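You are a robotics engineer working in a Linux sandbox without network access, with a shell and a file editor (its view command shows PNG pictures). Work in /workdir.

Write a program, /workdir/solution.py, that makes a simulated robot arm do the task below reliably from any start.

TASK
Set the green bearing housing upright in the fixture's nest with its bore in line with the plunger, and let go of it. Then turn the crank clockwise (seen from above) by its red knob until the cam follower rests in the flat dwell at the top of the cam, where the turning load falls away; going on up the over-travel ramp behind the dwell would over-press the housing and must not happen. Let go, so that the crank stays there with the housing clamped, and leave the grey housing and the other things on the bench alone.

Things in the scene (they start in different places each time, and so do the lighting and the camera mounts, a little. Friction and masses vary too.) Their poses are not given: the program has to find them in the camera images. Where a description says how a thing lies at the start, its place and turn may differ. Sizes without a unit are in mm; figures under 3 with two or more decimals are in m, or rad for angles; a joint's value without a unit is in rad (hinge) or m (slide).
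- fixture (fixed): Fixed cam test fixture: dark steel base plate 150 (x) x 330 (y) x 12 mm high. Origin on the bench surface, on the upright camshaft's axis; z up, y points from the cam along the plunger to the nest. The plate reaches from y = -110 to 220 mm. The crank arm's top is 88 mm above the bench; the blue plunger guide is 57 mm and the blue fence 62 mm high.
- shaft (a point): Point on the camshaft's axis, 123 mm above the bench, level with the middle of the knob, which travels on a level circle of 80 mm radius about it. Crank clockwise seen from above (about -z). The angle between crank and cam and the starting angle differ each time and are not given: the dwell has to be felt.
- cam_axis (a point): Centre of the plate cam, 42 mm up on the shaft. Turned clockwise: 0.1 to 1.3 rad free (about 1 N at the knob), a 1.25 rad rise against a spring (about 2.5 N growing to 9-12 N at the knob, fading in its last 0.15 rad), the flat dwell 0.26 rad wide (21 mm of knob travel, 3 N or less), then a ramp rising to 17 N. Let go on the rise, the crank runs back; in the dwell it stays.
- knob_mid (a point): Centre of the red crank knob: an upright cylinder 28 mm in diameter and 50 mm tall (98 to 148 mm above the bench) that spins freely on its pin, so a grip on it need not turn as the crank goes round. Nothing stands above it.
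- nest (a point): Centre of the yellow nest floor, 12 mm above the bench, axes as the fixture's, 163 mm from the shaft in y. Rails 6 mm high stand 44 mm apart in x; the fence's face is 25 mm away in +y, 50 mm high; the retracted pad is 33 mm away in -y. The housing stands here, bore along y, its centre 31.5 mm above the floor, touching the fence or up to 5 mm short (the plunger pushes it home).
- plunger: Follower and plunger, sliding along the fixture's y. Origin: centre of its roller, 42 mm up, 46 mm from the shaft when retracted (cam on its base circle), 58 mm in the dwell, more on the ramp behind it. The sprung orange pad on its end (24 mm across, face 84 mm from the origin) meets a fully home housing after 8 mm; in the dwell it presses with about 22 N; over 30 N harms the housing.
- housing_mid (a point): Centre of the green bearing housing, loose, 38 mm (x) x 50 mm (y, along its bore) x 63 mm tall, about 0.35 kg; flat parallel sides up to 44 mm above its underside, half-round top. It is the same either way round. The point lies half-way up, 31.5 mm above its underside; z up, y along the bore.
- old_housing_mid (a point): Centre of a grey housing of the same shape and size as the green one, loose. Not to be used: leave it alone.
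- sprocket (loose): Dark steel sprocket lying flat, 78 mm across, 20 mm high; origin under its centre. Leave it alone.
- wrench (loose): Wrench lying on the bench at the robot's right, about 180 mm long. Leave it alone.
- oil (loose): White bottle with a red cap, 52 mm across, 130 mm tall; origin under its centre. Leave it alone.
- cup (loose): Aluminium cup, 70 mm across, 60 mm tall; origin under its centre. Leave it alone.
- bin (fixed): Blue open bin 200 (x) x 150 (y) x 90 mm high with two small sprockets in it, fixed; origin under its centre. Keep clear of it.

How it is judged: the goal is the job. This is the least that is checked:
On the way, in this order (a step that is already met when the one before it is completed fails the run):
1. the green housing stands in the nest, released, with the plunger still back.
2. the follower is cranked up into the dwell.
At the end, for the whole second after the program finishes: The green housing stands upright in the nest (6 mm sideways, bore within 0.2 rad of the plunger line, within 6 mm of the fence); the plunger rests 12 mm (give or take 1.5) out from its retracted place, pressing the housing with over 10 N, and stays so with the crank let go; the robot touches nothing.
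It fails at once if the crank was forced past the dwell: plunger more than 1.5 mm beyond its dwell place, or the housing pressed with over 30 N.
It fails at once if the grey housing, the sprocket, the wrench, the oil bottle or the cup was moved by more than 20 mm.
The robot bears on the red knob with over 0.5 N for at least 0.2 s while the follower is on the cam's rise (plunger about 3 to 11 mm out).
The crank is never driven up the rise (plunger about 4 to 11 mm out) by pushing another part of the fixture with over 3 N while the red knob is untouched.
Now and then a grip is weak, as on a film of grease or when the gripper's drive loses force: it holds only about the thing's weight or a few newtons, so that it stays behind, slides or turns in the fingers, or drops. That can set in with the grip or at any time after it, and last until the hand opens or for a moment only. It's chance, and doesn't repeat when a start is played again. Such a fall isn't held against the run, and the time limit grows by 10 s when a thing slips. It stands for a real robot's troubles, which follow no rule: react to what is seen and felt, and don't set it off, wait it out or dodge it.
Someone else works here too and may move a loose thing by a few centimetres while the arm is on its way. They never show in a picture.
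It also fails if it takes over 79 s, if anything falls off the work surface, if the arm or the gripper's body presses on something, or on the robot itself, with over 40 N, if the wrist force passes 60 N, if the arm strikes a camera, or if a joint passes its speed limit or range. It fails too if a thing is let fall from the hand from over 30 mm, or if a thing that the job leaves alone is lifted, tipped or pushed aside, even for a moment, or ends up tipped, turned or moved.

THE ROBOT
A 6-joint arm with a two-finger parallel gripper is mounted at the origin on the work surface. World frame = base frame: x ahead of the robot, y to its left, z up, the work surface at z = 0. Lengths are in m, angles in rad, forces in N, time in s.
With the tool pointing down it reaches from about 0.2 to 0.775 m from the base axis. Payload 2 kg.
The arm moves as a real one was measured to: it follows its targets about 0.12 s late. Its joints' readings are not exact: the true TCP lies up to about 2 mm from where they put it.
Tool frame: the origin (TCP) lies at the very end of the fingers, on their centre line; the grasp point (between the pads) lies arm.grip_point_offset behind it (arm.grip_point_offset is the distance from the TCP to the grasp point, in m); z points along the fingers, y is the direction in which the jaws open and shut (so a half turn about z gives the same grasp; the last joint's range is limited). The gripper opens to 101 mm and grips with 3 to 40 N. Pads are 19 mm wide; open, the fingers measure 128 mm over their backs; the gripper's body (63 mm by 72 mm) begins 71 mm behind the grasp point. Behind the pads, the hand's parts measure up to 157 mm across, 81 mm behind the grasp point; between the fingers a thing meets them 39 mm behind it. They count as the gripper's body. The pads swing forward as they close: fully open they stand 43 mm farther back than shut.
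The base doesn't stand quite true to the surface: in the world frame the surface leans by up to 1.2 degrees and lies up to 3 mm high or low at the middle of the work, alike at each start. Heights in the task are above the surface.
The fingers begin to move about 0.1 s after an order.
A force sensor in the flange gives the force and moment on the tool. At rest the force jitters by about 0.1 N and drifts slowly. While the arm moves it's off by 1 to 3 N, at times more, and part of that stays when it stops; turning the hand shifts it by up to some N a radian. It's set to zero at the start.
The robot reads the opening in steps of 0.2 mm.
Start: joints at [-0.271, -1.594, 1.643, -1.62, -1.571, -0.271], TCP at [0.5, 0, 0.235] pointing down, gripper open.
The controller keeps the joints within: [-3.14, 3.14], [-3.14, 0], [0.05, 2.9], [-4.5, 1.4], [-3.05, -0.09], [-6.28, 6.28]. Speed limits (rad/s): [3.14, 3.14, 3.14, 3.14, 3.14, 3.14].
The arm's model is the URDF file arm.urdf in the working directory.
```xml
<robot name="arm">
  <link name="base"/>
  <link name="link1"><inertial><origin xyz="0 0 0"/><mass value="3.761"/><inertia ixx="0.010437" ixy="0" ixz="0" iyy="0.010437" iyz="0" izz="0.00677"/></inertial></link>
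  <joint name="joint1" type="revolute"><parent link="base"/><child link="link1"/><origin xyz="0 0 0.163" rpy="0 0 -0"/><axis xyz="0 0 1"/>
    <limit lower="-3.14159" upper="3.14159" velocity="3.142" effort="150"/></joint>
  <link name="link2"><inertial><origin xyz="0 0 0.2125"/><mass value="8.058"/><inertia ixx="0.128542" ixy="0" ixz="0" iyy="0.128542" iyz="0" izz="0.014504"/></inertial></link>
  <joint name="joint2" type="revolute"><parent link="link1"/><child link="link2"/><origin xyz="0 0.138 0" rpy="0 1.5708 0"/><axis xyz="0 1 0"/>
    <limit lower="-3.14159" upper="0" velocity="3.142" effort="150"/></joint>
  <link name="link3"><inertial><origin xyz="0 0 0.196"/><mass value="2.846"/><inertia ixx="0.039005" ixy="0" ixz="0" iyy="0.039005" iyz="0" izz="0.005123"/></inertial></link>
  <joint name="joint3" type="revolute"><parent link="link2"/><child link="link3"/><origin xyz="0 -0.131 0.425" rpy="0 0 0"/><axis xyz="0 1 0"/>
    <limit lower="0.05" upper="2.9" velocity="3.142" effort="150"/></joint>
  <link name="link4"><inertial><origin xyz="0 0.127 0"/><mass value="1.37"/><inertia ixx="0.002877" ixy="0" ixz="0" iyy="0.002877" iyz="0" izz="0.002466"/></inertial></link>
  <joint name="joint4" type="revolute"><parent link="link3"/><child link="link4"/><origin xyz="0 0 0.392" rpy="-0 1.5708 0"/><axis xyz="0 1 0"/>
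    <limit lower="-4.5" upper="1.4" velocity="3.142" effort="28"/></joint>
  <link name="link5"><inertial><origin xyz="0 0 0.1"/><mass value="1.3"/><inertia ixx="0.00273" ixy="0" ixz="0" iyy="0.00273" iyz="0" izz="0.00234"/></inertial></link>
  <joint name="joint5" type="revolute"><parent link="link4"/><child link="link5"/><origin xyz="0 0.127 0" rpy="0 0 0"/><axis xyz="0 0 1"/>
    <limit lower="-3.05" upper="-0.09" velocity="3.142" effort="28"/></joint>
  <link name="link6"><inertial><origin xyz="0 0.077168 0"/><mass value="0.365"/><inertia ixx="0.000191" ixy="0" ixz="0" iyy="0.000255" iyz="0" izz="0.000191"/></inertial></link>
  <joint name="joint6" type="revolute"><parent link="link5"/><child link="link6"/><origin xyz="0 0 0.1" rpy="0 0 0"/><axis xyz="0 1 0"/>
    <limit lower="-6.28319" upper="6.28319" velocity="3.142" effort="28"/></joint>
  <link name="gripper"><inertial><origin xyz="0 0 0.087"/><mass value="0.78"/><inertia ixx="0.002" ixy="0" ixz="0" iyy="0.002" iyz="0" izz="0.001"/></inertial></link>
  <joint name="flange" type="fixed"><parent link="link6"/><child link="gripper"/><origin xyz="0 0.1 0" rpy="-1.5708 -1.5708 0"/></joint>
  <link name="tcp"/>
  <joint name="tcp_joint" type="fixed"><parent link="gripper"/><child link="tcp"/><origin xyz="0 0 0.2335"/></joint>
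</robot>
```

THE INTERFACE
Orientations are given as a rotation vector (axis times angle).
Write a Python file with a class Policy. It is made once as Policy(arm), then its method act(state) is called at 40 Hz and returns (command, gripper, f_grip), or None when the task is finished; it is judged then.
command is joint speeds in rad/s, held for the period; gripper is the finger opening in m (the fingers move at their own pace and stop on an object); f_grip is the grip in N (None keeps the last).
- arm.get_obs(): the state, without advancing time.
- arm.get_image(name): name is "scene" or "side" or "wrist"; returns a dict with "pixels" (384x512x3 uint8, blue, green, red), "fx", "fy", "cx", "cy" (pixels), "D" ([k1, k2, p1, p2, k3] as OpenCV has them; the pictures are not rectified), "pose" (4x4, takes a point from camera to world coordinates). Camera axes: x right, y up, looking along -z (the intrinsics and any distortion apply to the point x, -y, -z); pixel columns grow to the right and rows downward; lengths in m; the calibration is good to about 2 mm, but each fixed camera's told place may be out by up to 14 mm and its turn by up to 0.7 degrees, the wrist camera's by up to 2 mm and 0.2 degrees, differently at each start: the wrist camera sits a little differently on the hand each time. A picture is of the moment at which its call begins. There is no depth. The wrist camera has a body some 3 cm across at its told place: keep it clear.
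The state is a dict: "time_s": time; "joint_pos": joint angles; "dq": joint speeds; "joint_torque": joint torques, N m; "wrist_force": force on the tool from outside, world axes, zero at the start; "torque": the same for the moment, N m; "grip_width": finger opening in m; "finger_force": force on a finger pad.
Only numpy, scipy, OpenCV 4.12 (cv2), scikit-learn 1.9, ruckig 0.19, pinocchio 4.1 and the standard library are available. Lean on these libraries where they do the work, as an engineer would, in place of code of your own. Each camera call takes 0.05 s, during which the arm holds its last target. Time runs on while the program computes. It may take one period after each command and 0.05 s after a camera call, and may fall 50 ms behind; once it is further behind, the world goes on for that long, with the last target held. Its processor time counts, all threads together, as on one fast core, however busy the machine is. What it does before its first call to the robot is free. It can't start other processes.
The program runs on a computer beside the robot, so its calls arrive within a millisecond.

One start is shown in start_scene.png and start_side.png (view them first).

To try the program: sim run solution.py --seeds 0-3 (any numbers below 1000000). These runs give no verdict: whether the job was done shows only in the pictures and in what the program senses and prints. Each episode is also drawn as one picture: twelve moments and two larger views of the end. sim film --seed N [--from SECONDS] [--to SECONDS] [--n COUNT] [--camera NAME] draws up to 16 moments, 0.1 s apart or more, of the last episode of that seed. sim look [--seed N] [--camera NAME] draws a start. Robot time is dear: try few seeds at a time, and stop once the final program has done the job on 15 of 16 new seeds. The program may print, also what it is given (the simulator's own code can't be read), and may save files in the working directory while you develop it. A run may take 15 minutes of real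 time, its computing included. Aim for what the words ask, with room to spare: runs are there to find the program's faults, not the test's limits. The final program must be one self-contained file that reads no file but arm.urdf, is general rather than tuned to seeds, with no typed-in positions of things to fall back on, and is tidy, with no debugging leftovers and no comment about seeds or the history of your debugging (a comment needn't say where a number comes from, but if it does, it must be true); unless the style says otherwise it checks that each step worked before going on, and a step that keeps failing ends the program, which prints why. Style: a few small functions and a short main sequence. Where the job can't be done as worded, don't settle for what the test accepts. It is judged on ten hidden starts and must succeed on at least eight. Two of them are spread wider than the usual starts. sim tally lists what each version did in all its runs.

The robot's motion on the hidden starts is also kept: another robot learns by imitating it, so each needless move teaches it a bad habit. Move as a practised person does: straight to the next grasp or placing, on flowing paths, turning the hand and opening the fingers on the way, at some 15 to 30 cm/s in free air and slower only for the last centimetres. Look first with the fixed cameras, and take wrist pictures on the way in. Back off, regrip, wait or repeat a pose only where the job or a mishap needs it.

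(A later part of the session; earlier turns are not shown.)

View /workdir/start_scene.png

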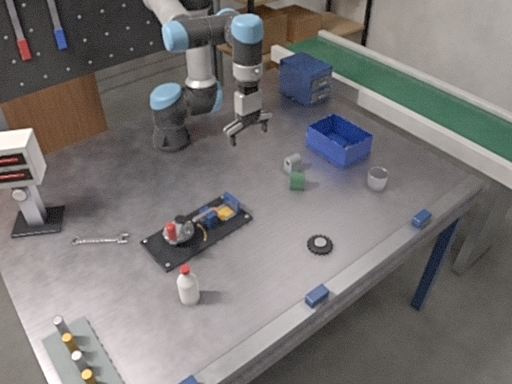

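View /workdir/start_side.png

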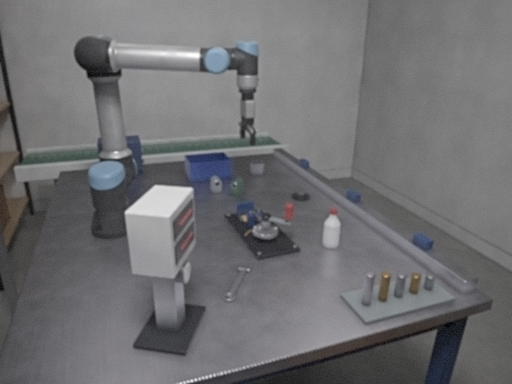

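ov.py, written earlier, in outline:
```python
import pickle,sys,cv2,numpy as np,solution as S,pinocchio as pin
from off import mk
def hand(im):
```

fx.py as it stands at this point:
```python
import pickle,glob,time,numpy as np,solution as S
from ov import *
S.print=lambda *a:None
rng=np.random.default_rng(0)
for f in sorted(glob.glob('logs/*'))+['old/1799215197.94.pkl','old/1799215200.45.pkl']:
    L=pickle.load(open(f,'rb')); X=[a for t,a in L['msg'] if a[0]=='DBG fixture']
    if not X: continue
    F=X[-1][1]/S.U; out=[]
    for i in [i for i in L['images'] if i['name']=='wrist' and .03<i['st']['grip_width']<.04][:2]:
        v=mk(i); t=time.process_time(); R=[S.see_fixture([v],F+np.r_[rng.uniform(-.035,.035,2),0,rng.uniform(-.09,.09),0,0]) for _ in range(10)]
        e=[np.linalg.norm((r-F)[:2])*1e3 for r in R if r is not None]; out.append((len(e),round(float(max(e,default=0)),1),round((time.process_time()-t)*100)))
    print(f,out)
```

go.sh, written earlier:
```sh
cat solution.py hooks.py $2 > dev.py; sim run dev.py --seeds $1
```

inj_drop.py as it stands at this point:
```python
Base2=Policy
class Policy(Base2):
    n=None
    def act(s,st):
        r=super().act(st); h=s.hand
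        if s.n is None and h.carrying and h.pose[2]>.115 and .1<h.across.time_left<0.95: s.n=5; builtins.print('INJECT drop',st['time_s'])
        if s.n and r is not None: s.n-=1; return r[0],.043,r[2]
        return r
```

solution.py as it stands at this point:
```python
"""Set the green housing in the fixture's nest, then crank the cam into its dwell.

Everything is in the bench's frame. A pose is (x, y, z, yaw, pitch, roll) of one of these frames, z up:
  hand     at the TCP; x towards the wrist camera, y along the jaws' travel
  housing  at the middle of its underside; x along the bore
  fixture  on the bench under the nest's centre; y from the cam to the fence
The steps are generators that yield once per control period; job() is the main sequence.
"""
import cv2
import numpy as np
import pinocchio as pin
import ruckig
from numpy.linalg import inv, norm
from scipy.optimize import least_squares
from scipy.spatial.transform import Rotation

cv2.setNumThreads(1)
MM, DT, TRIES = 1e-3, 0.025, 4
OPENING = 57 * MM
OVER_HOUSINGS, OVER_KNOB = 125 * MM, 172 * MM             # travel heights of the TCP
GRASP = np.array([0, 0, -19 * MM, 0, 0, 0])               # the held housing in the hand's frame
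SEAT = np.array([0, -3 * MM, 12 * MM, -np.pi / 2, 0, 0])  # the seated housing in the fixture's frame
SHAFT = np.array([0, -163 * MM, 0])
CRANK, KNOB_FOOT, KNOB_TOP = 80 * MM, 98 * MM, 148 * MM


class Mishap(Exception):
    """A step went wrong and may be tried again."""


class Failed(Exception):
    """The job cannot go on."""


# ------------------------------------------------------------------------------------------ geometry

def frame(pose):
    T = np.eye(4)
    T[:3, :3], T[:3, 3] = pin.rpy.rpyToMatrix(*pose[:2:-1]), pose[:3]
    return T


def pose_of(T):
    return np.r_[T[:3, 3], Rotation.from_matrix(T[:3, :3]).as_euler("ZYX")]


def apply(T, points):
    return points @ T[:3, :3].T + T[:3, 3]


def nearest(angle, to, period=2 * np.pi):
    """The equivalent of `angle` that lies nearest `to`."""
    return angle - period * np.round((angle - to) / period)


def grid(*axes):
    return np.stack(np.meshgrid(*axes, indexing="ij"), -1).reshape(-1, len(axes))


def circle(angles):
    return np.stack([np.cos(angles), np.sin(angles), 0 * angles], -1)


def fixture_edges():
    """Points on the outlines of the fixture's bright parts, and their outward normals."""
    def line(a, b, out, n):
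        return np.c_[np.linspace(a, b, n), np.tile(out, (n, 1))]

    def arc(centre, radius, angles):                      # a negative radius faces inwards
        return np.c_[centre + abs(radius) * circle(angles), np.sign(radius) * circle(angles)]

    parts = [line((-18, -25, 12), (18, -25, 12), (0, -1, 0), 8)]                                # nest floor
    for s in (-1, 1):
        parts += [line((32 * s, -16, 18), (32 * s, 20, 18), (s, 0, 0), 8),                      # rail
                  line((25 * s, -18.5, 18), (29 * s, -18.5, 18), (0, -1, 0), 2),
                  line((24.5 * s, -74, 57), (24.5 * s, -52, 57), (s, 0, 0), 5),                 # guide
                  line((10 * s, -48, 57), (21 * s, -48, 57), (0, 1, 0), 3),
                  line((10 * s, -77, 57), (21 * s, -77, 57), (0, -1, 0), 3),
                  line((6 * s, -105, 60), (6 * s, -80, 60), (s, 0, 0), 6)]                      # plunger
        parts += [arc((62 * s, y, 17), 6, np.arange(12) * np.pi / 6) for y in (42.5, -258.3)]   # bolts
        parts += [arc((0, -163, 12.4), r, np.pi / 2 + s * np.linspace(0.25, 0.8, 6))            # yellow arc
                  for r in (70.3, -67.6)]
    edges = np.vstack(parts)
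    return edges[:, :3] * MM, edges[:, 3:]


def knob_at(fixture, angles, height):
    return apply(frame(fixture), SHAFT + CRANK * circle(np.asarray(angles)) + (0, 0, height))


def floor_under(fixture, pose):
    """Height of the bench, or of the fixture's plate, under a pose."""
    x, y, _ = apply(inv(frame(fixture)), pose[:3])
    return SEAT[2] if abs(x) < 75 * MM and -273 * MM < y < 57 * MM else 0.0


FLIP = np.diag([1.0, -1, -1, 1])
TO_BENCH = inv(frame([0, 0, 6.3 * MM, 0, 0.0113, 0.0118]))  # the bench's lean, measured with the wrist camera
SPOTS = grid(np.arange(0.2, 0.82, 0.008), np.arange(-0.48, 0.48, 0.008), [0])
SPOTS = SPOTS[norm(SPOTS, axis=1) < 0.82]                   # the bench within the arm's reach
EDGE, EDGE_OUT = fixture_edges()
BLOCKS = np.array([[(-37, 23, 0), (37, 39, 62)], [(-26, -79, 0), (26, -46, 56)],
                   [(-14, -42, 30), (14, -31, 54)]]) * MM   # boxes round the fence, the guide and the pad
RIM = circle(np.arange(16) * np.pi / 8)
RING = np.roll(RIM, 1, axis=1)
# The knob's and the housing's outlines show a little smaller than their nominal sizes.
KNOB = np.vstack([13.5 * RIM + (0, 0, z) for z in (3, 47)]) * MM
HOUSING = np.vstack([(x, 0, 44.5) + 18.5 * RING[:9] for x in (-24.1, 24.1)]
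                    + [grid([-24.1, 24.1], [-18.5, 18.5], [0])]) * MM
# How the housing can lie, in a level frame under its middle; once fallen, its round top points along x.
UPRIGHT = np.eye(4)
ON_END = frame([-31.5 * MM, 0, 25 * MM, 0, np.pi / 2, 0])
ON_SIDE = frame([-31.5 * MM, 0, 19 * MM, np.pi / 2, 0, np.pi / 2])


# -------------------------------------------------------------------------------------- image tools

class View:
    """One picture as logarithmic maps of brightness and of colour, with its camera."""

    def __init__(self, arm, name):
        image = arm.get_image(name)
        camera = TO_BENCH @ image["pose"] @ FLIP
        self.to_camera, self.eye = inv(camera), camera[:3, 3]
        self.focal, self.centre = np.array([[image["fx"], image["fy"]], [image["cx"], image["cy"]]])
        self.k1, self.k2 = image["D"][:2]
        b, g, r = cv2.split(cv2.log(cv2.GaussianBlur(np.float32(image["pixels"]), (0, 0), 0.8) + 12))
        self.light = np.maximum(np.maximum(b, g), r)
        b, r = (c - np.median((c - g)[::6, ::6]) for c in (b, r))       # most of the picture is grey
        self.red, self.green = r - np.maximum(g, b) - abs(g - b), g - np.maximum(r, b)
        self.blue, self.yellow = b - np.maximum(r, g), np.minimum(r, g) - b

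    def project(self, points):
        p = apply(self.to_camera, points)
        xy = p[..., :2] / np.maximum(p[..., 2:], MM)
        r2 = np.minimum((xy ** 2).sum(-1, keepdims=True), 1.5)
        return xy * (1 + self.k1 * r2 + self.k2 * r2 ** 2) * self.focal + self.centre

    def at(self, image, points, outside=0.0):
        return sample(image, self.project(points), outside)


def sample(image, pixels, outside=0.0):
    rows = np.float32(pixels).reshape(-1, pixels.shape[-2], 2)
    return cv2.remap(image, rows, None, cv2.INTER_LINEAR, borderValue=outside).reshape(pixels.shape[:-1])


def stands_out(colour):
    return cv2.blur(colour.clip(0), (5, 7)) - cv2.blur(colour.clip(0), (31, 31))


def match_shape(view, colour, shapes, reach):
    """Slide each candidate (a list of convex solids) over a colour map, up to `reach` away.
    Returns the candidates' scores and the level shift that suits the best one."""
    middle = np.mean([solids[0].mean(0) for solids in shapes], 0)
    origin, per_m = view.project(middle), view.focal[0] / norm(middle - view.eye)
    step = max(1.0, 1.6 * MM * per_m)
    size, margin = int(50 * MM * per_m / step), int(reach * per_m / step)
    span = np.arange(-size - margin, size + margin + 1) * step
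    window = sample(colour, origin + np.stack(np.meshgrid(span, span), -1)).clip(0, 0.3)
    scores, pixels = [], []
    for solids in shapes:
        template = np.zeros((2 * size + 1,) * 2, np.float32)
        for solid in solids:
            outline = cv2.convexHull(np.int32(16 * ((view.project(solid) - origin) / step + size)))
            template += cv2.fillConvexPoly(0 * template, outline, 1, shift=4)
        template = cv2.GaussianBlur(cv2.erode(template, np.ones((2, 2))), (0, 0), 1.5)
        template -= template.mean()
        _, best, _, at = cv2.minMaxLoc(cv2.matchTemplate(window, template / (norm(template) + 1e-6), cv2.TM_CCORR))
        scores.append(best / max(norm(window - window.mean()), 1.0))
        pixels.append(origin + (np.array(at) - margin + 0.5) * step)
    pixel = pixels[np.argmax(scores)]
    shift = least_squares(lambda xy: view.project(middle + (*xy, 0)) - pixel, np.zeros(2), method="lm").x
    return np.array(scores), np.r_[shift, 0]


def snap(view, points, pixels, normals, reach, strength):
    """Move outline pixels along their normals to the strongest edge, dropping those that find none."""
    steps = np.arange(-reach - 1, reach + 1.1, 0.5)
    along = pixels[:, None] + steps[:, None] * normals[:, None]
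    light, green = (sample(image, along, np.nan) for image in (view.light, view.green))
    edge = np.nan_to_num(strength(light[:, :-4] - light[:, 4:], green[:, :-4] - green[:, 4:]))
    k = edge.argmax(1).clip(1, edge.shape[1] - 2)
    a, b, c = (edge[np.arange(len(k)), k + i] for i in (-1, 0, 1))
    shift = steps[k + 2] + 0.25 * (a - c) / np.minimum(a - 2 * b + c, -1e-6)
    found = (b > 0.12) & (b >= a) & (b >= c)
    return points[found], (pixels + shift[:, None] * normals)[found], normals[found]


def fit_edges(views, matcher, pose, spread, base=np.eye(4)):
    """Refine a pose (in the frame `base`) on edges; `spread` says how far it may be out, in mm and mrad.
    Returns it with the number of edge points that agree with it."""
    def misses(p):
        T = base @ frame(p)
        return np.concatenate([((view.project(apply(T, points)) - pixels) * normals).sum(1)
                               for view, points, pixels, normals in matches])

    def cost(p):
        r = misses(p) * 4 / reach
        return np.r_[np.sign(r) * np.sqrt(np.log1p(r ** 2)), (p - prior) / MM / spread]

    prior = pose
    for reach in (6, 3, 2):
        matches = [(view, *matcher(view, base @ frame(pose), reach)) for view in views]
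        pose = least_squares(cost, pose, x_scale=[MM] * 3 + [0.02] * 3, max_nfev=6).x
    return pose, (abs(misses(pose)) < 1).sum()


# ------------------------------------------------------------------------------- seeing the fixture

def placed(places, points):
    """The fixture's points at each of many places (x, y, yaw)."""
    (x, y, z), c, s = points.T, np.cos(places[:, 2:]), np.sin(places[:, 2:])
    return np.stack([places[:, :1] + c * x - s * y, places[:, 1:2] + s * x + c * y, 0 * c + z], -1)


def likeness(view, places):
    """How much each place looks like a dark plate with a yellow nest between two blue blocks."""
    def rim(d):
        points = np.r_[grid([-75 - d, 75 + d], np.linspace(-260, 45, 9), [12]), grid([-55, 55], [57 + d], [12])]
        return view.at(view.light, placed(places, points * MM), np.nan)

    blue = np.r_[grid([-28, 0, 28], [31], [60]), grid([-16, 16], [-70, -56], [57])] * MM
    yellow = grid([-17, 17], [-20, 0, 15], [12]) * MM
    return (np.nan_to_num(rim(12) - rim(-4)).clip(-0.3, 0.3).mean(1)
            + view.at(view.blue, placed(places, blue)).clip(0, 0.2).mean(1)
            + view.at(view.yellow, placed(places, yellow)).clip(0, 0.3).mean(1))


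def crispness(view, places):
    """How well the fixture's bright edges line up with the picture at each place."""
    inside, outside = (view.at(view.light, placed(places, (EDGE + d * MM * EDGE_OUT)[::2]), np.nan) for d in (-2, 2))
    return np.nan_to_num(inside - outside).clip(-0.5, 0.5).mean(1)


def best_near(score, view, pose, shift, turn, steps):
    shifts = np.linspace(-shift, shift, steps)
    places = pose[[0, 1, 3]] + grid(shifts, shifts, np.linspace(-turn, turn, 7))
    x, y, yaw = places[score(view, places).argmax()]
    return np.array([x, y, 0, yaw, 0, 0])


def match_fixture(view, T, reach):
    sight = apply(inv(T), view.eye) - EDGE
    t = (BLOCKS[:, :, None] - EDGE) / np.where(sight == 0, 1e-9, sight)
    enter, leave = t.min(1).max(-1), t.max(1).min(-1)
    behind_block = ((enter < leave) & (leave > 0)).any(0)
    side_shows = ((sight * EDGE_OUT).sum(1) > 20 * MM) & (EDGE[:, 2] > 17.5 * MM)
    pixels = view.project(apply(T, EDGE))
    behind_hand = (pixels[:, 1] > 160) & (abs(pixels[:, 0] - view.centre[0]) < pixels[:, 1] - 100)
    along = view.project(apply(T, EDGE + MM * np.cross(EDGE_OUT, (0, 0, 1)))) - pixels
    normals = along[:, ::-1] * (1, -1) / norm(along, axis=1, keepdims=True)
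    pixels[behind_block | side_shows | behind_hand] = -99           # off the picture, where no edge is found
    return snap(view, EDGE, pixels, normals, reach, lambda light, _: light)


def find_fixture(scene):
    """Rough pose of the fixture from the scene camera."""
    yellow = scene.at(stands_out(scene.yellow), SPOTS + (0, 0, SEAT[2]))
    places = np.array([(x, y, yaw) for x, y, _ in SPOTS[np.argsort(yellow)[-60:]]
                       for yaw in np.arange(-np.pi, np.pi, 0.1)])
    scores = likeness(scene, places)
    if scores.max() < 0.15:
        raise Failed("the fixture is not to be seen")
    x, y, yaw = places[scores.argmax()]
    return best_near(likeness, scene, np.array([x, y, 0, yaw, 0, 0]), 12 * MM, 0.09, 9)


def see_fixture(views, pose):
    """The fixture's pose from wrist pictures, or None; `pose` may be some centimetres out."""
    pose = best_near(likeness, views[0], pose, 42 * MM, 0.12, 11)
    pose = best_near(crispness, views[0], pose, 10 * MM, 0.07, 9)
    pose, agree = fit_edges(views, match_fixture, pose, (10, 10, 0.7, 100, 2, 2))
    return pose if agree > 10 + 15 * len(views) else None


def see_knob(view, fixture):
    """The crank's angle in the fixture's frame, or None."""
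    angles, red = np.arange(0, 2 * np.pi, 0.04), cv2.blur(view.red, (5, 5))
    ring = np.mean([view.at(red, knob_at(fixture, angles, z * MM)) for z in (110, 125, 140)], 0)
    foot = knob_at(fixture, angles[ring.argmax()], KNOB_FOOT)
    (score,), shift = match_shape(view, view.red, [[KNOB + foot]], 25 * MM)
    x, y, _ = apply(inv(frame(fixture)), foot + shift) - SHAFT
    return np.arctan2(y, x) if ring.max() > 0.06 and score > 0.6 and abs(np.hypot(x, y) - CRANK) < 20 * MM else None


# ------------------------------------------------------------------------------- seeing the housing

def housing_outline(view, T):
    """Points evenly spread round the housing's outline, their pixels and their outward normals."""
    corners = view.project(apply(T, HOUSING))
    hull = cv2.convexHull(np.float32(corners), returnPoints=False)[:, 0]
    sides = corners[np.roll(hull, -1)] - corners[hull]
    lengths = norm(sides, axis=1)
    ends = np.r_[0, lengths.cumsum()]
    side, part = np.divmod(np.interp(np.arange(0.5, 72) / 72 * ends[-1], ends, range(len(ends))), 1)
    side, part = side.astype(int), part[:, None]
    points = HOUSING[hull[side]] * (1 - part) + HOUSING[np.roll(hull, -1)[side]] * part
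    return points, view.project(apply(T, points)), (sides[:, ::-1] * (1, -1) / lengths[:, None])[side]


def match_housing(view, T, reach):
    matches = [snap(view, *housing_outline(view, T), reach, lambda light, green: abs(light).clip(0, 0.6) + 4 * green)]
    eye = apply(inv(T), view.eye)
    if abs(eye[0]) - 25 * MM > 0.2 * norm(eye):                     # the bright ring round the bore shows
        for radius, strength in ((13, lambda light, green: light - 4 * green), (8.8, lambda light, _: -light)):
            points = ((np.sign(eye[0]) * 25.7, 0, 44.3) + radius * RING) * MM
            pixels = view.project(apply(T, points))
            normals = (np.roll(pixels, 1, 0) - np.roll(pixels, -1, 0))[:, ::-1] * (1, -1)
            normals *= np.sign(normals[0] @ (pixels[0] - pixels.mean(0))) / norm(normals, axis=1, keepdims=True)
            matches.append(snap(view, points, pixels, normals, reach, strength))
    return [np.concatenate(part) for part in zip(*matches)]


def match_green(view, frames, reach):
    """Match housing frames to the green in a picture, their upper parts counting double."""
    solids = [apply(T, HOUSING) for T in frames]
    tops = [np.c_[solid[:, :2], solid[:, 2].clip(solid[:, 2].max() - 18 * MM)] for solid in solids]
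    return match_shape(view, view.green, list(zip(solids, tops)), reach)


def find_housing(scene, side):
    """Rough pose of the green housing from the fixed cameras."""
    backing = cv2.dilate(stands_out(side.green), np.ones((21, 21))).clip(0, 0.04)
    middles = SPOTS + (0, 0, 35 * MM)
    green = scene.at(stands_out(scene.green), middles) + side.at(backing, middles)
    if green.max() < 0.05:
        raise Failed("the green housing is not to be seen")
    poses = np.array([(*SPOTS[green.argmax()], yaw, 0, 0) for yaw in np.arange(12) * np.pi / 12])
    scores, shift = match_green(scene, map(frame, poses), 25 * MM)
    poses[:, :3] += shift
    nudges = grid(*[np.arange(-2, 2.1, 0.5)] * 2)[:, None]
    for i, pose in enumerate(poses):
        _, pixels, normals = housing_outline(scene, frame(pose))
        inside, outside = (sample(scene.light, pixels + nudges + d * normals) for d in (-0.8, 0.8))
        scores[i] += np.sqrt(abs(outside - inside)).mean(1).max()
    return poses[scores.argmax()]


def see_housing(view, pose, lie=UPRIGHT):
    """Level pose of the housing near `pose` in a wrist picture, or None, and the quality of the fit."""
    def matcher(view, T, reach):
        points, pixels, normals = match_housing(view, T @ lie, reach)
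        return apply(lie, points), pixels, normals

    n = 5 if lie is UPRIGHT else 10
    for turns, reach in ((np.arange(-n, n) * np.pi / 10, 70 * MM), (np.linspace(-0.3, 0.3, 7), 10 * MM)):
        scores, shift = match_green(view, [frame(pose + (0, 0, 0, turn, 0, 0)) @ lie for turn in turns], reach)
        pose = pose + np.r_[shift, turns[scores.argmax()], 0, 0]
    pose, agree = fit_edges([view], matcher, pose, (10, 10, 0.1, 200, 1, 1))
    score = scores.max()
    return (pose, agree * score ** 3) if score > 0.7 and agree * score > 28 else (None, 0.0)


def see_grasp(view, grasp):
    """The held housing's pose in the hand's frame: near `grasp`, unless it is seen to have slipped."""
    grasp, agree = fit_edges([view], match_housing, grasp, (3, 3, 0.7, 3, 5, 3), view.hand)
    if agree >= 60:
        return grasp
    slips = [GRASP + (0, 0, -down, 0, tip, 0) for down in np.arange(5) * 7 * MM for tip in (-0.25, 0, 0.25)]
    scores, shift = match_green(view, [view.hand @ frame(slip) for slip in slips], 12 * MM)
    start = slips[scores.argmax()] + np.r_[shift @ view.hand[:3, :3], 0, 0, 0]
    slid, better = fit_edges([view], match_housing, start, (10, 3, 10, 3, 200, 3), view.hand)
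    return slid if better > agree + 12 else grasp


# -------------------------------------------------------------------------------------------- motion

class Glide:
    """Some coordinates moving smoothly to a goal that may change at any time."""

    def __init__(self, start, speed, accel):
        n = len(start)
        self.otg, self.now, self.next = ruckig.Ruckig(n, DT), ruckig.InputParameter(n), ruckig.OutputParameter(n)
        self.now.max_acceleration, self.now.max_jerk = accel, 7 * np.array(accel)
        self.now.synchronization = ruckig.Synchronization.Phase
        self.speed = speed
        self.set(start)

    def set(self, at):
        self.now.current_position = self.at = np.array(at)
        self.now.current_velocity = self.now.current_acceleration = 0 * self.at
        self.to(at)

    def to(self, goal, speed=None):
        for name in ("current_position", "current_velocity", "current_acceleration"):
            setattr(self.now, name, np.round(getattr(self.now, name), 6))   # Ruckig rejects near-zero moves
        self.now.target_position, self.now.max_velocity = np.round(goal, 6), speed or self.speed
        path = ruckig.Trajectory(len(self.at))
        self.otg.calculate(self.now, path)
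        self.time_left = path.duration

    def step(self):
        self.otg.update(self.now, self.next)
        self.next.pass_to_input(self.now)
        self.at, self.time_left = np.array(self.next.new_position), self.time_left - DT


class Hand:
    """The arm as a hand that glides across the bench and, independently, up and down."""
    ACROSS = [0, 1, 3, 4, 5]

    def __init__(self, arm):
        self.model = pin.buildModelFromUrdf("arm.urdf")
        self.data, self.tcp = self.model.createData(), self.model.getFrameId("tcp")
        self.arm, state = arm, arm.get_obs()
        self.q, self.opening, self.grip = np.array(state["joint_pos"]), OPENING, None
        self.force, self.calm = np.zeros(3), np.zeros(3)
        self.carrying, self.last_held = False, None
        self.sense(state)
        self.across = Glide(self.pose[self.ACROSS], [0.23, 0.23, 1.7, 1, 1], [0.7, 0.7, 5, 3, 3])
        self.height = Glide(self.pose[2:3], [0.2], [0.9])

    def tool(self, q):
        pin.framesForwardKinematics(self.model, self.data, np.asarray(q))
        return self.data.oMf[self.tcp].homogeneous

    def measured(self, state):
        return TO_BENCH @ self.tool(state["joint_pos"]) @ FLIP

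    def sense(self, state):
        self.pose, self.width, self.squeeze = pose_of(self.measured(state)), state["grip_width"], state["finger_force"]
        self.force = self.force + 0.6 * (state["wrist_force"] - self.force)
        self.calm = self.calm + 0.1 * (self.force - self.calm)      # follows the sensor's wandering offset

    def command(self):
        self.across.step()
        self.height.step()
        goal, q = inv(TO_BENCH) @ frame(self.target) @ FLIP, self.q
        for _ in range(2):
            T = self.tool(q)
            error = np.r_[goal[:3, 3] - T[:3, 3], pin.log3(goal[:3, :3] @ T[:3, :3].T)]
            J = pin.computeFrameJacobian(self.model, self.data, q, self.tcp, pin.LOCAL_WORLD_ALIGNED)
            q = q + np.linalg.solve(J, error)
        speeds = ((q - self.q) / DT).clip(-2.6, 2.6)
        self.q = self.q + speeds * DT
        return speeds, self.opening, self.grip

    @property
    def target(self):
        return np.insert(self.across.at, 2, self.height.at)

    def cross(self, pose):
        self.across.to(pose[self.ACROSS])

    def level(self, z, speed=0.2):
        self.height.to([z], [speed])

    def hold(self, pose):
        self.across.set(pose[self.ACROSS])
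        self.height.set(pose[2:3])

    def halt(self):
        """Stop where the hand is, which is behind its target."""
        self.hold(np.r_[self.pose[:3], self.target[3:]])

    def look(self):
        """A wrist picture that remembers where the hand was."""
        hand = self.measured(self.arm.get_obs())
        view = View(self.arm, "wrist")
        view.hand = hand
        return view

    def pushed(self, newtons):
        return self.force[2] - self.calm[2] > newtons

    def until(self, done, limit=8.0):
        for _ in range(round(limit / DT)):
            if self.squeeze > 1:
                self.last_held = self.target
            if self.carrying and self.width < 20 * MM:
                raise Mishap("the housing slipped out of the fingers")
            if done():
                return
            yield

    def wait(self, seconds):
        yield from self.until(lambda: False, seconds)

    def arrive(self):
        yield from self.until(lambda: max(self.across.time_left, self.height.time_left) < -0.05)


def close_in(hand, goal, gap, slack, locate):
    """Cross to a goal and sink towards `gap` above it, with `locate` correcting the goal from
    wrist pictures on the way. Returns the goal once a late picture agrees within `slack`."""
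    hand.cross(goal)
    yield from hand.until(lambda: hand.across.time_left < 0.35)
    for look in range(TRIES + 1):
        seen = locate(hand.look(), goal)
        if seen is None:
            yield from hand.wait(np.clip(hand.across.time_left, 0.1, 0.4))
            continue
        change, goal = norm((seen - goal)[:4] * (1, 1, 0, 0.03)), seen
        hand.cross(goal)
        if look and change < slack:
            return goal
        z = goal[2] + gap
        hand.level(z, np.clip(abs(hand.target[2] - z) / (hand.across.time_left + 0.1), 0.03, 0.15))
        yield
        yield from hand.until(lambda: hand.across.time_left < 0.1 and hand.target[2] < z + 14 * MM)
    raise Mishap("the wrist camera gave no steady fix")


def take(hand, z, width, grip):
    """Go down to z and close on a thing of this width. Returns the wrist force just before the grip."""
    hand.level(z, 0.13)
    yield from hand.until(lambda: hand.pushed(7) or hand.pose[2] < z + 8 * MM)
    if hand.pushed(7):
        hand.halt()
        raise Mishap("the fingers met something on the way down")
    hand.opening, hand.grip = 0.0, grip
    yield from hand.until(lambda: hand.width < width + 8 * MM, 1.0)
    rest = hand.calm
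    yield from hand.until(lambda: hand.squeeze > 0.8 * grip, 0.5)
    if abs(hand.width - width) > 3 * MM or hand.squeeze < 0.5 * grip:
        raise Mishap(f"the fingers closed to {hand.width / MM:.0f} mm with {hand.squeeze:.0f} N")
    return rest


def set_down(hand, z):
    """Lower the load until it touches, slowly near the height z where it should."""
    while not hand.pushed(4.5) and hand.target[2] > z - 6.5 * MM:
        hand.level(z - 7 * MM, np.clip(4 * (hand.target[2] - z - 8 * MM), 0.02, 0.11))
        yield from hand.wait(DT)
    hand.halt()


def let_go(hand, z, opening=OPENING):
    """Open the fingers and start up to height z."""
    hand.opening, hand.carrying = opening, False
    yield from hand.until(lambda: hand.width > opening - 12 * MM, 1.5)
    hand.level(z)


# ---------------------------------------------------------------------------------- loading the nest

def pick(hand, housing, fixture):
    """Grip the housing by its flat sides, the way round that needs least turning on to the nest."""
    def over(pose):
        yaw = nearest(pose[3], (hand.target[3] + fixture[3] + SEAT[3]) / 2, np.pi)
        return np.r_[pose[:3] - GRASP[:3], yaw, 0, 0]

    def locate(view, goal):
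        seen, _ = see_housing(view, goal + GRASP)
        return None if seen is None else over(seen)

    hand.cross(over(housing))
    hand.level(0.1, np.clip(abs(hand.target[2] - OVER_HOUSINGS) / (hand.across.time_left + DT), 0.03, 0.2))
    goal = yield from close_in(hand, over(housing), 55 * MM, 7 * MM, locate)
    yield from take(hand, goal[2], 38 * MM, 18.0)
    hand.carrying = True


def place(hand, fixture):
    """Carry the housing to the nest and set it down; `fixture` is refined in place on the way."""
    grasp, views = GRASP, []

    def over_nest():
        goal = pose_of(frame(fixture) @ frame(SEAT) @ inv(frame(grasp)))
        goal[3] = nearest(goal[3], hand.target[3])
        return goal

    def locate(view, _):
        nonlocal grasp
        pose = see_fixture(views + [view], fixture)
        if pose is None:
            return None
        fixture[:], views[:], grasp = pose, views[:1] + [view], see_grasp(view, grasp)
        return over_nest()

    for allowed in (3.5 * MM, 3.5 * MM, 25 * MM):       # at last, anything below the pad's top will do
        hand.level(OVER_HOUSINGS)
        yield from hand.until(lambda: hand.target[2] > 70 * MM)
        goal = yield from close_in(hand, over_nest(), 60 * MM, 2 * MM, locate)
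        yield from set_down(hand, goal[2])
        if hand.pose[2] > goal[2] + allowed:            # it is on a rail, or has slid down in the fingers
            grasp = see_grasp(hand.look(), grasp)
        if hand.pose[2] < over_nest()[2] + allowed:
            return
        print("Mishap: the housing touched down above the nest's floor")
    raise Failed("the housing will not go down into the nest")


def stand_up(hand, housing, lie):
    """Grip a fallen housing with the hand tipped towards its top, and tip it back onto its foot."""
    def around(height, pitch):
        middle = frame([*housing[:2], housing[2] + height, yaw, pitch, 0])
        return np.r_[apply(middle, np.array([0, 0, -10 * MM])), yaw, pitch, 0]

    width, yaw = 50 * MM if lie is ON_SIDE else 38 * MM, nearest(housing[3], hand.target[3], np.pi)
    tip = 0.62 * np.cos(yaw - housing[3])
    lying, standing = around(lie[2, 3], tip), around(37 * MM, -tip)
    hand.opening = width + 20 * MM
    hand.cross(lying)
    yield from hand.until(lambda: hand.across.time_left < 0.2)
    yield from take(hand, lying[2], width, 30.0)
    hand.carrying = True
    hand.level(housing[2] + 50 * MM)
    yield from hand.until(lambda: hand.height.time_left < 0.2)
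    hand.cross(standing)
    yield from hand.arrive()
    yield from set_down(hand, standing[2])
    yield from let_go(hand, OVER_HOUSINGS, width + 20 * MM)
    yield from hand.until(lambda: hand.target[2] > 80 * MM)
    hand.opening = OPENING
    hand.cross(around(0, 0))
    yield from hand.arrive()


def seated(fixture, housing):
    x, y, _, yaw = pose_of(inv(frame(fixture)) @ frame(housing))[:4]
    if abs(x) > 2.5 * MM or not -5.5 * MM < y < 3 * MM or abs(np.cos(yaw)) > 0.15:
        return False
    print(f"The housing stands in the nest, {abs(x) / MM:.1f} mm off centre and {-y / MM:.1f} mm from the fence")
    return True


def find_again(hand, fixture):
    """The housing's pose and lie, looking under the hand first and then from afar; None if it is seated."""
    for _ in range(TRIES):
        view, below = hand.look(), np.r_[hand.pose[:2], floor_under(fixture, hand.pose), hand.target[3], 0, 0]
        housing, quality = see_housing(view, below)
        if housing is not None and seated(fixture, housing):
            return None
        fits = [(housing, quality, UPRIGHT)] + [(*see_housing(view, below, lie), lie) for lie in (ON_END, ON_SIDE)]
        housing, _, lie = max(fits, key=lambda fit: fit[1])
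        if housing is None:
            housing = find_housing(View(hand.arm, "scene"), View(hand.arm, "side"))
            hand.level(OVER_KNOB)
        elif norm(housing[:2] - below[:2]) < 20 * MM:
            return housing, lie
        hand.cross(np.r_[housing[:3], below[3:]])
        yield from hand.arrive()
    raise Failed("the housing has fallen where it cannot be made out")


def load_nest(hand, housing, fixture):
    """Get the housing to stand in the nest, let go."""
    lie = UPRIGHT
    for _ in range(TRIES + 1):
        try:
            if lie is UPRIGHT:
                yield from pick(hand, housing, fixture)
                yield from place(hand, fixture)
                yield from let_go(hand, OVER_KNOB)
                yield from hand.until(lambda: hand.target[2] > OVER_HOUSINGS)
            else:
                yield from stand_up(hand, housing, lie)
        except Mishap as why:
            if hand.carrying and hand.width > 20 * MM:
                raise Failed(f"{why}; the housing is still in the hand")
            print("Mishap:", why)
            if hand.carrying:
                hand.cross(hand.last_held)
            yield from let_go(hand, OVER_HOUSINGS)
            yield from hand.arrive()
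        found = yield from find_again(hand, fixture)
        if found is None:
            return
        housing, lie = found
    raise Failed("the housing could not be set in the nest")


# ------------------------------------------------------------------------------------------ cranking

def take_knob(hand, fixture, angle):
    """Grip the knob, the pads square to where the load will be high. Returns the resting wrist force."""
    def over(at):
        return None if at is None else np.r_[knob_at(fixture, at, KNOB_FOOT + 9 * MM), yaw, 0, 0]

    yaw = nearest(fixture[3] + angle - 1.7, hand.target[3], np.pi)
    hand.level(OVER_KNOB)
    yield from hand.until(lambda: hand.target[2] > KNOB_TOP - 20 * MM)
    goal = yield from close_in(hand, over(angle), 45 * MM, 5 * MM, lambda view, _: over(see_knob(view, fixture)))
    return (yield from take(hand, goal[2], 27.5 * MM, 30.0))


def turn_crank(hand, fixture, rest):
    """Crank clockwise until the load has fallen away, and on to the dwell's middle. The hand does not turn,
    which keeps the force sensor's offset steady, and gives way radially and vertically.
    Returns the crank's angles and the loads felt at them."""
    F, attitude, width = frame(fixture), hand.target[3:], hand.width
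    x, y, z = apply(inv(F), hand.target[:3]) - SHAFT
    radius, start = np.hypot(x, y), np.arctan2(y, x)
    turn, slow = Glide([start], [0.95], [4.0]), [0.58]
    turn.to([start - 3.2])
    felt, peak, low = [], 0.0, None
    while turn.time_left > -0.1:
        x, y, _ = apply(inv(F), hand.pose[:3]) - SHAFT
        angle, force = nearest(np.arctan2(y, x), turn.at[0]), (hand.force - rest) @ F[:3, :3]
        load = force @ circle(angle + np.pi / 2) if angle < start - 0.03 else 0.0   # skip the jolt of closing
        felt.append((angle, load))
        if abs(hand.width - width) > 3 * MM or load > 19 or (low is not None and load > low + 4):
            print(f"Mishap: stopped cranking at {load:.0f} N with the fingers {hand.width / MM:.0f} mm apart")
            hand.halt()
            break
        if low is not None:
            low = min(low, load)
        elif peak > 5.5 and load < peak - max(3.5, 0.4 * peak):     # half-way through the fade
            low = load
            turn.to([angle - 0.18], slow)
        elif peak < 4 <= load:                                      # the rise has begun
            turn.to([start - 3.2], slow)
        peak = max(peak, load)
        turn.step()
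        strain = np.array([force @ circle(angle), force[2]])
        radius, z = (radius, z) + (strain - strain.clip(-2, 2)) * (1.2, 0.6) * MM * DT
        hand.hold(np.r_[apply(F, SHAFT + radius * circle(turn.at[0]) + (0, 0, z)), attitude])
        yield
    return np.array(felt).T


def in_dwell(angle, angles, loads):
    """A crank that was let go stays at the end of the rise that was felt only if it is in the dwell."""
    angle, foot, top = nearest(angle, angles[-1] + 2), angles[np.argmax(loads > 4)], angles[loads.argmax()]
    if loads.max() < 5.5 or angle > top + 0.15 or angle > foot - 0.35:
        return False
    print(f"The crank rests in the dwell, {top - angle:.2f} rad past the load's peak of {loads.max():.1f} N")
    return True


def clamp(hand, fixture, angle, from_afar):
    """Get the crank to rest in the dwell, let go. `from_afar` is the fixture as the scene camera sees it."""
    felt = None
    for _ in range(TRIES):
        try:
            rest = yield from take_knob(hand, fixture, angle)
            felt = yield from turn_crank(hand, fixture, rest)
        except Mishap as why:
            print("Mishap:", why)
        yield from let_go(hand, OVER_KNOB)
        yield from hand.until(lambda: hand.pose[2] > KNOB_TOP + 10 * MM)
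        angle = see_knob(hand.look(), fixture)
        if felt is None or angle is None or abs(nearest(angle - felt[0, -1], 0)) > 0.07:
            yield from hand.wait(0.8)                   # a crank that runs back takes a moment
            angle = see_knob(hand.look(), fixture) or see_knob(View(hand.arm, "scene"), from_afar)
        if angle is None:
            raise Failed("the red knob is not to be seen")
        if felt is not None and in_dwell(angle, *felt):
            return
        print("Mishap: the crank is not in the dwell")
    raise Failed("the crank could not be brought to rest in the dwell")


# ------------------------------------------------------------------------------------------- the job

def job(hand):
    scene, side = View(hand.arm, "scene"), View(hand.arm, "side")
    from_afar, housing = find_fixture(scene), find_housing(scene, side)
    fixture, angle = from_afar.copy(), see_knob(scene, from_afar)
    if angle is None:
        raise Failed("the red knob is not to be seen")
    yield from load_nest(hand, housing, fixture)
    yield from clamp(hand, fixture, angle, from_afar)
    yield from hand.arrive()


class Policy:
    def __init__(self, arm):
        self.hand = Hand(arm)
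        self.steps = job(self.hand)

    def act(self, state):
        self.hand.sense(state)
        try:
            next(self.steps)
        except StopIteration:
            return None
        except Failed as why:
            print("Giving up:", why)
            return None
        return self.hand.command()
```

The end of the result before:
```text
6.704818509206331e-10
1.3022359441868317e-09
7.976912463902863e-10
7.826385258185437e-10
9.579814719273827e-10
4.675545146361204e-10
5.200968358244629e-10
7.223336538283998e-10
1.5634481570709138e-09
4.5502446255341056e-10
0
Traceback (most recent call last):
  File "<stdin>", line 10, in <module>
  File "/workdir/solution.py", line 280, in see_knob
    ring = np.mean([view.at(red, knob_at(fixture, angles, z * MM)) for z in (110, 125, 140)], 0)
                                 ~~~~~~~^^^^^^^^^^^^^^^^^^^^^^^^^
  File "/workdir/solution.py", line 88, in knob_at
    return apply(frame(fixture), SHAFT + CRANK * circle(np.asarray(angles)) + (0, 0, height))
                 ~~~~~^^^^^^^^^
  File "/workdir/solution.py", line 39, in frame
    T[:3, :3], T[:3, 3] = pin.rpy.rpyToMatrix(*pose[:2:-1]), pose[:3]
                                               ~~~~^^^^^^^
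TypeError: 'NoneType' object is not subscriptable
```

```bash
cd /workdir; cat > fx.py <<'E'
import pickle,glob,time,numpy as np,solution as S
from ov import *
from solution import *
D=[]
for f in sorted(glob.glob('logs/*')+glob.glob('old/17992155*')+glob.glob('old/17992157*')):
    L=pickle.load(open(f,'rb')); X=[(t,a) for t,a in L['msg'] if a[0]=='DBG fixture']
    if len(X)<2: continue
    for k,(t,a) in enumerate(X[-2:]):
        i=min([i for i in L['images'] if i['name']=='wrist'],key=lambda i:abs(i['st']['time_s']-t)); D.append((k,mk(i),X[-1][1][1]/np.array([1e3]*3+[57.3]*3)))
def alt(views,pose):
    pose=best_near(lambda v,p:likeness(v,p)+crispness(v,p), views[0], pose, 42 * MM, 0.12, 13)
    pose = best_near(crispness, views[0], pose, 10 * MM, 0.07, 9)
    pose, agree = fit_edges(views, match_fixture, pose, (10, 10, 0.7, 100, 2, 2))
    return pose if agree > 10 + 15 * len(views) else None
def alt2(views,pose):
    pose=best_near(likeness, views[0], pose, 42 * MM, 0.12, 11)
    pose = best_near(lambda v,p:likeness(v,p)+crispness(v,p), views[0], pose, 14 * MM, 0.09, 9)
    pose = best_near(crispness, views[0], pose, 4 * MM, 0.03, 5)
    pose, agree = fit_edges(views, match_fixture, pose, (10, 10, 0.7, 100, 2, 2))
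    return pose if agree > 10 + 15 * len(views) else None
for fn in (see_fixture,alt,alt2):
    rng=np.random.default_rng(0); R={0:[],1:[]}; t=time.process_time()
    for k,v,F in D:
        for _ in range(8):
            r=fn([v],F+np.r_[rng.uniform(-.03,.03,2),0,rng.uniform(-.09,.09),0,0]); R[k].append(np.nan if r is None else norm((r-F)[:2])*1e3)
    print(fn.__name__,[(len(e),int(np.isnan(e).sum()),int((np.array(e)>1.5).sum())) for e in R.values()],(time.process_time()-t)/len(D)/8)
E
python3 fx.py
```

```text
see_fixture [(88, 5, 0), (88, 22, 0)] 0.021093576107954547
alt [(88, 0, 0), (88, 0, 0)] 0.04782521683522727
alt2 [(88, 2, 0), (88, 12, 0)] 0.027985974681818182
```

```bash
cd /workdir; python3 - <<'E'
s=open('solution.py').read()
a=s[s.index('    """The fixture\'s pose from wrist'):s.index('    pose, agree = fit_edges(views, match_fixture')]
s=s.replace(a,'''    """The fixture's pose from wrist pictures, or None. At the first picture `pose` may be centimetres out."""
    if len(views) == 1:
        pose = best_near(lambda *args: likeness(*args) + crispness(*args), views[0], pose, 42 * MM, 0.12, 13)
        pose = best_near(crispness, views[0], pose, 10 * MM, 0.07, 9)
''')
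open('solution.py','w').write(s)
E
sim run solution.py --seeds 100-103
```

```text
seed 100: ran (15.0 s)
  peaks (forces smoothed over 0.04 s; joint_speed as a share of its limit): {'wrist_N': 14.28, 'joint_speed': 0.6}
  printed:
    The housing stands in the nest, 0.2 mm off centre and 0.3 mm from the fence
    The crank rests in the dwell, 0.30 rad past the load's peak of 12.3 N
seed 101: ran (16.15 s)
  peaks (forces smoothed over 0.04 s; joint_speed as a share of its limit): {'wrist_N': 12.72, 'joint_speed': 0.43}
  printed:
    The housing stands in the nest, 0.7 mm off centre and 2.4 mm from the fence
    The crank rests in the dwell, 0.28 rad past the load's peak of 12.7 N
seed 102: ran (16.2 s)
  peaks (forces smoothed over 0.04 s; joint_speed as a share of its limit): {'wrist_N': 16.11, 'joint_speed': 0.6}; upsets: ['housing was moved 26 mm at 0.9 s']
  printed:
    The housing stands in the nest, 0.0 mm off centre and 3.4 mm from the fence
    The crank rests in the dwell, 0.30 rad past the load's peak of 12.6 N
seed 103: ran (15.2 s)
  peaks (forces smoothed over 0.04 s; joint_speed as a share of its limit): {'wrist_N': 12.59, 'joint_speed': 0.51}; upsets: ['housing was moved 18 mm at 0.6 s']
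  printed:
    The housing stands in the nest, 0.1 mm off centre and 2.8 mm from the fence
    The crank rests in the dwell, 0.27 rad past the load's peak of 12.7 N
seed 100 drawn, picture: /workdir/pics/film_34_100.png
seed 101 drawn, picture: /workdir/pics/film_34_101.png
seed 102 drawn, picture: /workdir/pics/film_34_102.png
seed 103 drawn, picture: /workdir/pics/film_34_103.png
4 run
```

View /workdir/pics/film_34_100.png

```bash
cd /workdir; sim film --seed 100 --from 4.2 --to 7.5 --n 12 --camera wrist
```

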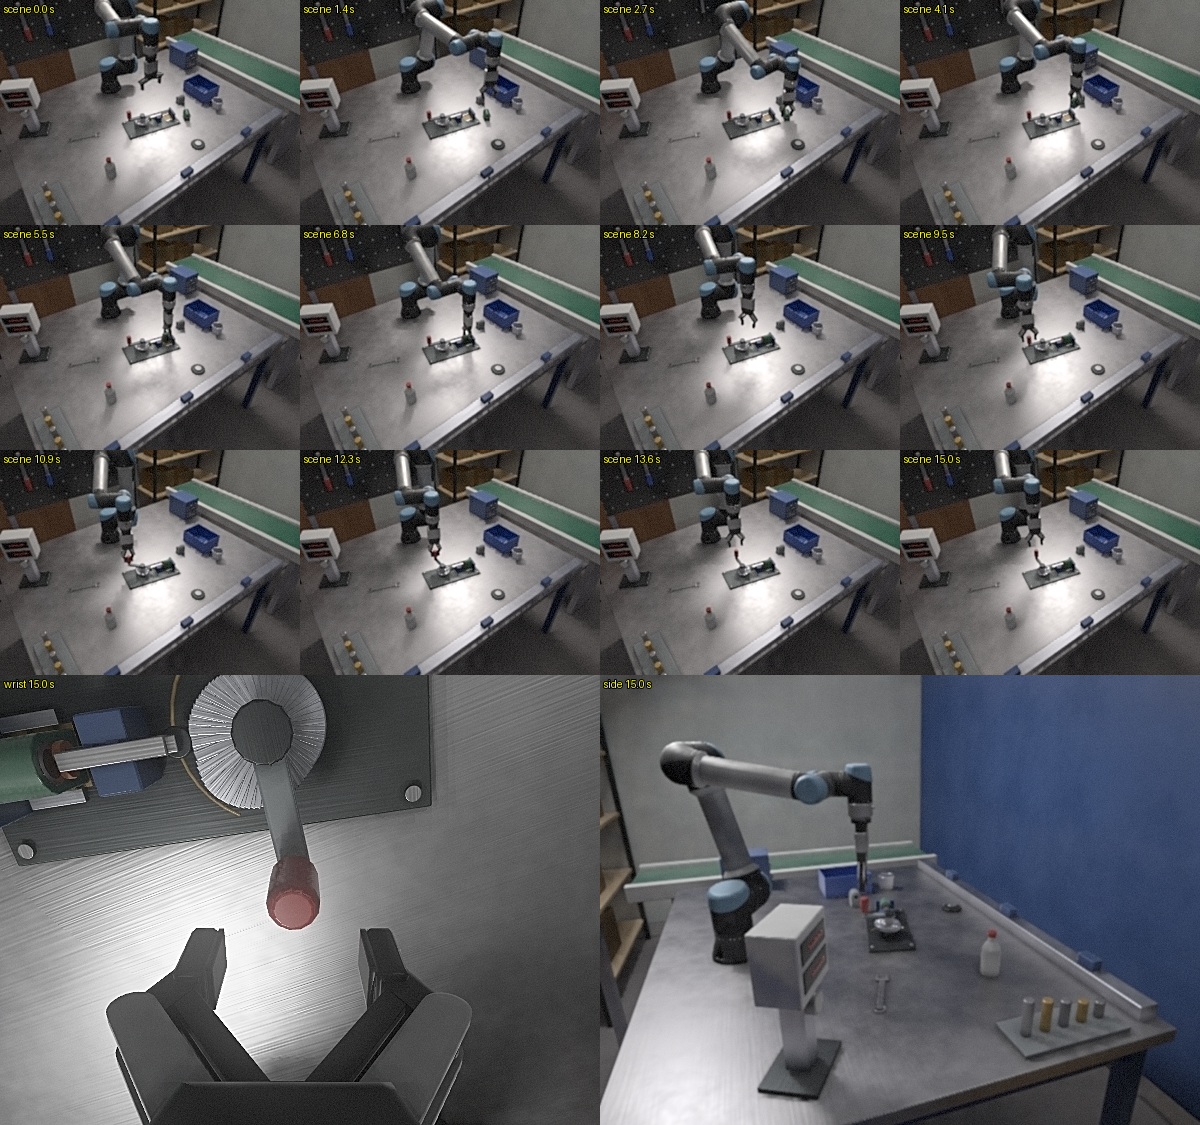

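```text
picture: /workdir/pics/part_1_100.png
```

View /workdir/pics/part_1_100.png

```bash
cd /workdir; sim run solution.py --seeds 104-109 | grep -v drawn
```

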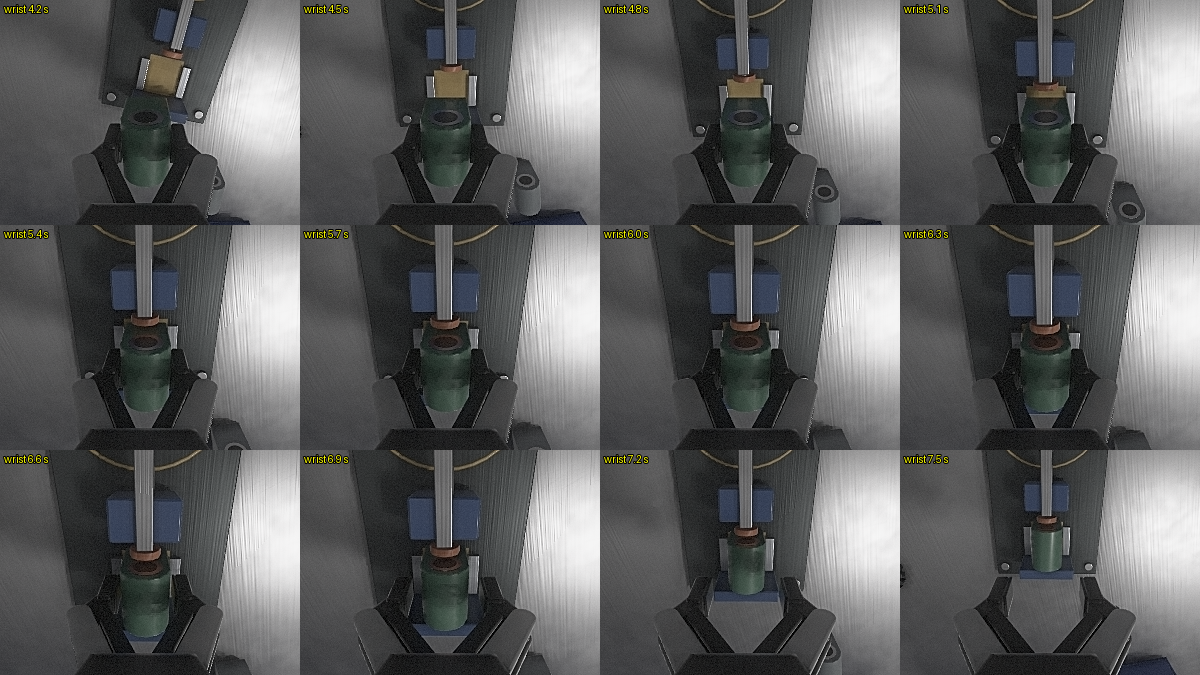

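```text
seed 104: ran (15.45 s)
  peaks (forces smoothed over 0.04 s; joint_speed as a share of its limit): {'wrist_N': 12.63, 'joint_speed': 0.66}
  printed:
    The housing stands in the nest, 0.2 mm off centre and 2.0 mm from the fence
    The crank rests in the dwell, 0.27 rad past the load's peak of 12.7 N
seed 105: ran (16.57 s)
  peaks (forces smoothed over 0.04 s; joint_speed as a share of its limit): {'wrist_N': 15.13, 'joint_speed': 0.41}; upsets: ['housing was moved 29 mm at 1.0 s']
  printed:
    The housing stands in the nest, 0.7 mm off centre and 2.3 mm from the fence
    The crank rests in the dwell, 0.26 rad past the load's peak of 12.8 N
seed 106: ran (14.67 s)
  peaks (forces smoothed over 0.04 s; joint_speed as a share of its limit): {'wrist_N': 12.65, 'joint_speed': 0.43}
  printed:
    The housing stands in the nest, 0.3 mm off centre and 2.6 mm from the fence
    The crank rests in the dwell, 0.29 rad past the load's peak of 12.5 N
seed 107: ran (15.87 s)
  peaks (forces smoothed over 0.04 s; joint_speed as a share of its limit): {'wrist_N': 14.86, 'joint_speed': 0.37}
  printed:
    The housing stands in the nest, 0.5 mm off centre and 3.0 mm from the fence
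    The crank rests in the dwell, 0.28 rad past the load's peak of 12.8 N
seed 108: ran (16.97 s)
  peaks (forces smoothed over 0.04 s; joint_speed as a share of its limit): {'wrist_N': 12.62, 'joint_speed': 0.31}; upsets: ['housing was moved 27 mm at 1.0 s']
  printed:
    The housing stands in the nest, 0.4 mm off centre and 3.2 mm from the fence
    The crank rests in the dwell, 0.27 rad past the load's peak of 12.9 N
seed 109: ran (15.7 s)
  peaks (forces smoothed over 0.04 s; joint_speed as a share of its limit): {'wrist_N': 15.93, 'joint_speed': 0.59}
  printed:
    The housing stands in the nest, 0.3 mm off centre and 2.3 mm from the fence
    The crank rests in the dwell, 0.27 rad past the load's peak of 12.4 N
6 run
```

```bash
cd /workdir; mv logs/* old/
sed 's/h.pose\[2\]>.115 and .1<h.across.time_left<0.95/h.pose[2]<.095 and h.across.time_left<0 and h.height.now.current_velocity[0]<-.03/' inj_drop.py > i3.py
cat > i4.py <<'E'
_ci=close_in; _n=[0]
def close_in(hand,goal,gap,slack,locate):
    g=yield from _ci(hand,goal,gap,slack,locate)
    if hand.carrying and not _n[0]: _n[0]=1; g=g+(.006,0,0,0,0,0); hand.cross(g); print('INJECT 6 mm sideways')
    return g
Base2=Policy
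class Policy(Base2):
    n=0
    def act(s,st):
        r=super().act(st); h=s.hand
        if s.n==0 and .025<h.width<.03 and h.squeeze>20: s.n=1; s.t=st['time_s']
        if s.n==1 and h.opening>0: s.n=2
        if s.n==1 and r is not None and st['time_s']>s.t+.4: return r[0],0.,3.
        return r
E
(bash go.sh 11 inj_drop.py; bash go.sh 20-21 i3.py; bash go.sh 22 i4.py) | grep -v drawn
```

```text
seed 11: ran (19.27 s)
  peaks (forces smoothed over 0.04 s; joint_speed as a share of its limit): {'wrist_N': 16.73, 'joint_speed': 0.55}
  printed:
    INJECT drop 3.675
    4.10 Mishap: the housing slipped out of the fingers
    17.88 Giving up: the wrist camera gave no steady fix; the housing is still in the hand
    log logs/1799216374.53.pkl
1 run
seed 20: ran (14.87 s)
  peaks (forces smoothed over 0.04 s; joint_speed as a share of its limit): {'wrist_N': 55.15, 'joint_speed': 0.59}; upsets: ['housing was moved 26 mm at 0.5 s']
  printed:
    INJECT drop 5.15
    6.20 The housing stands in the nest, 0.8 mm off centre and 2.6 mm from the fence
    13.25 The crank rests in the dwell, 0.33 rad past the load's peak of 12.0 N
    log logs/1799216397.99.pkl
seed 21: stopped at 4.97 s: the force at the wrist passed 60 N (4.97 s)
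  peaks (forces smoothed over 0.04 s; joint_speed as a share of its limit): {'wrist_N': 62.91, 'joint_speed': 0.48}
  printed:
    INJECT drop 4.575
2 run
seed 22: ran (24.32 s)
  peaks (forces smoothed over 0.04 s; joint_speed as a share of its limit): {'wrist_N': 15.43, 'joint_speed': 0.44}
  printed:
    5.15 INJECT 6 mm sideways
    6.60 Mishap: the housing touched down above the nest's floor
    10.15 The housing stands in the nest, 0.3 mm off centre and 3.0 mm from the fence
    15.43 Mishap: stopped cranking at 12 N with the fingers 30 mm apart
    17.12 Mishap: the crank is not in the dwell
    22.70 The crank rests in the dwell, 0.31 rad past the load's peak of 12.5 N
    log logs/1799216437.17.pkl
1 run
```

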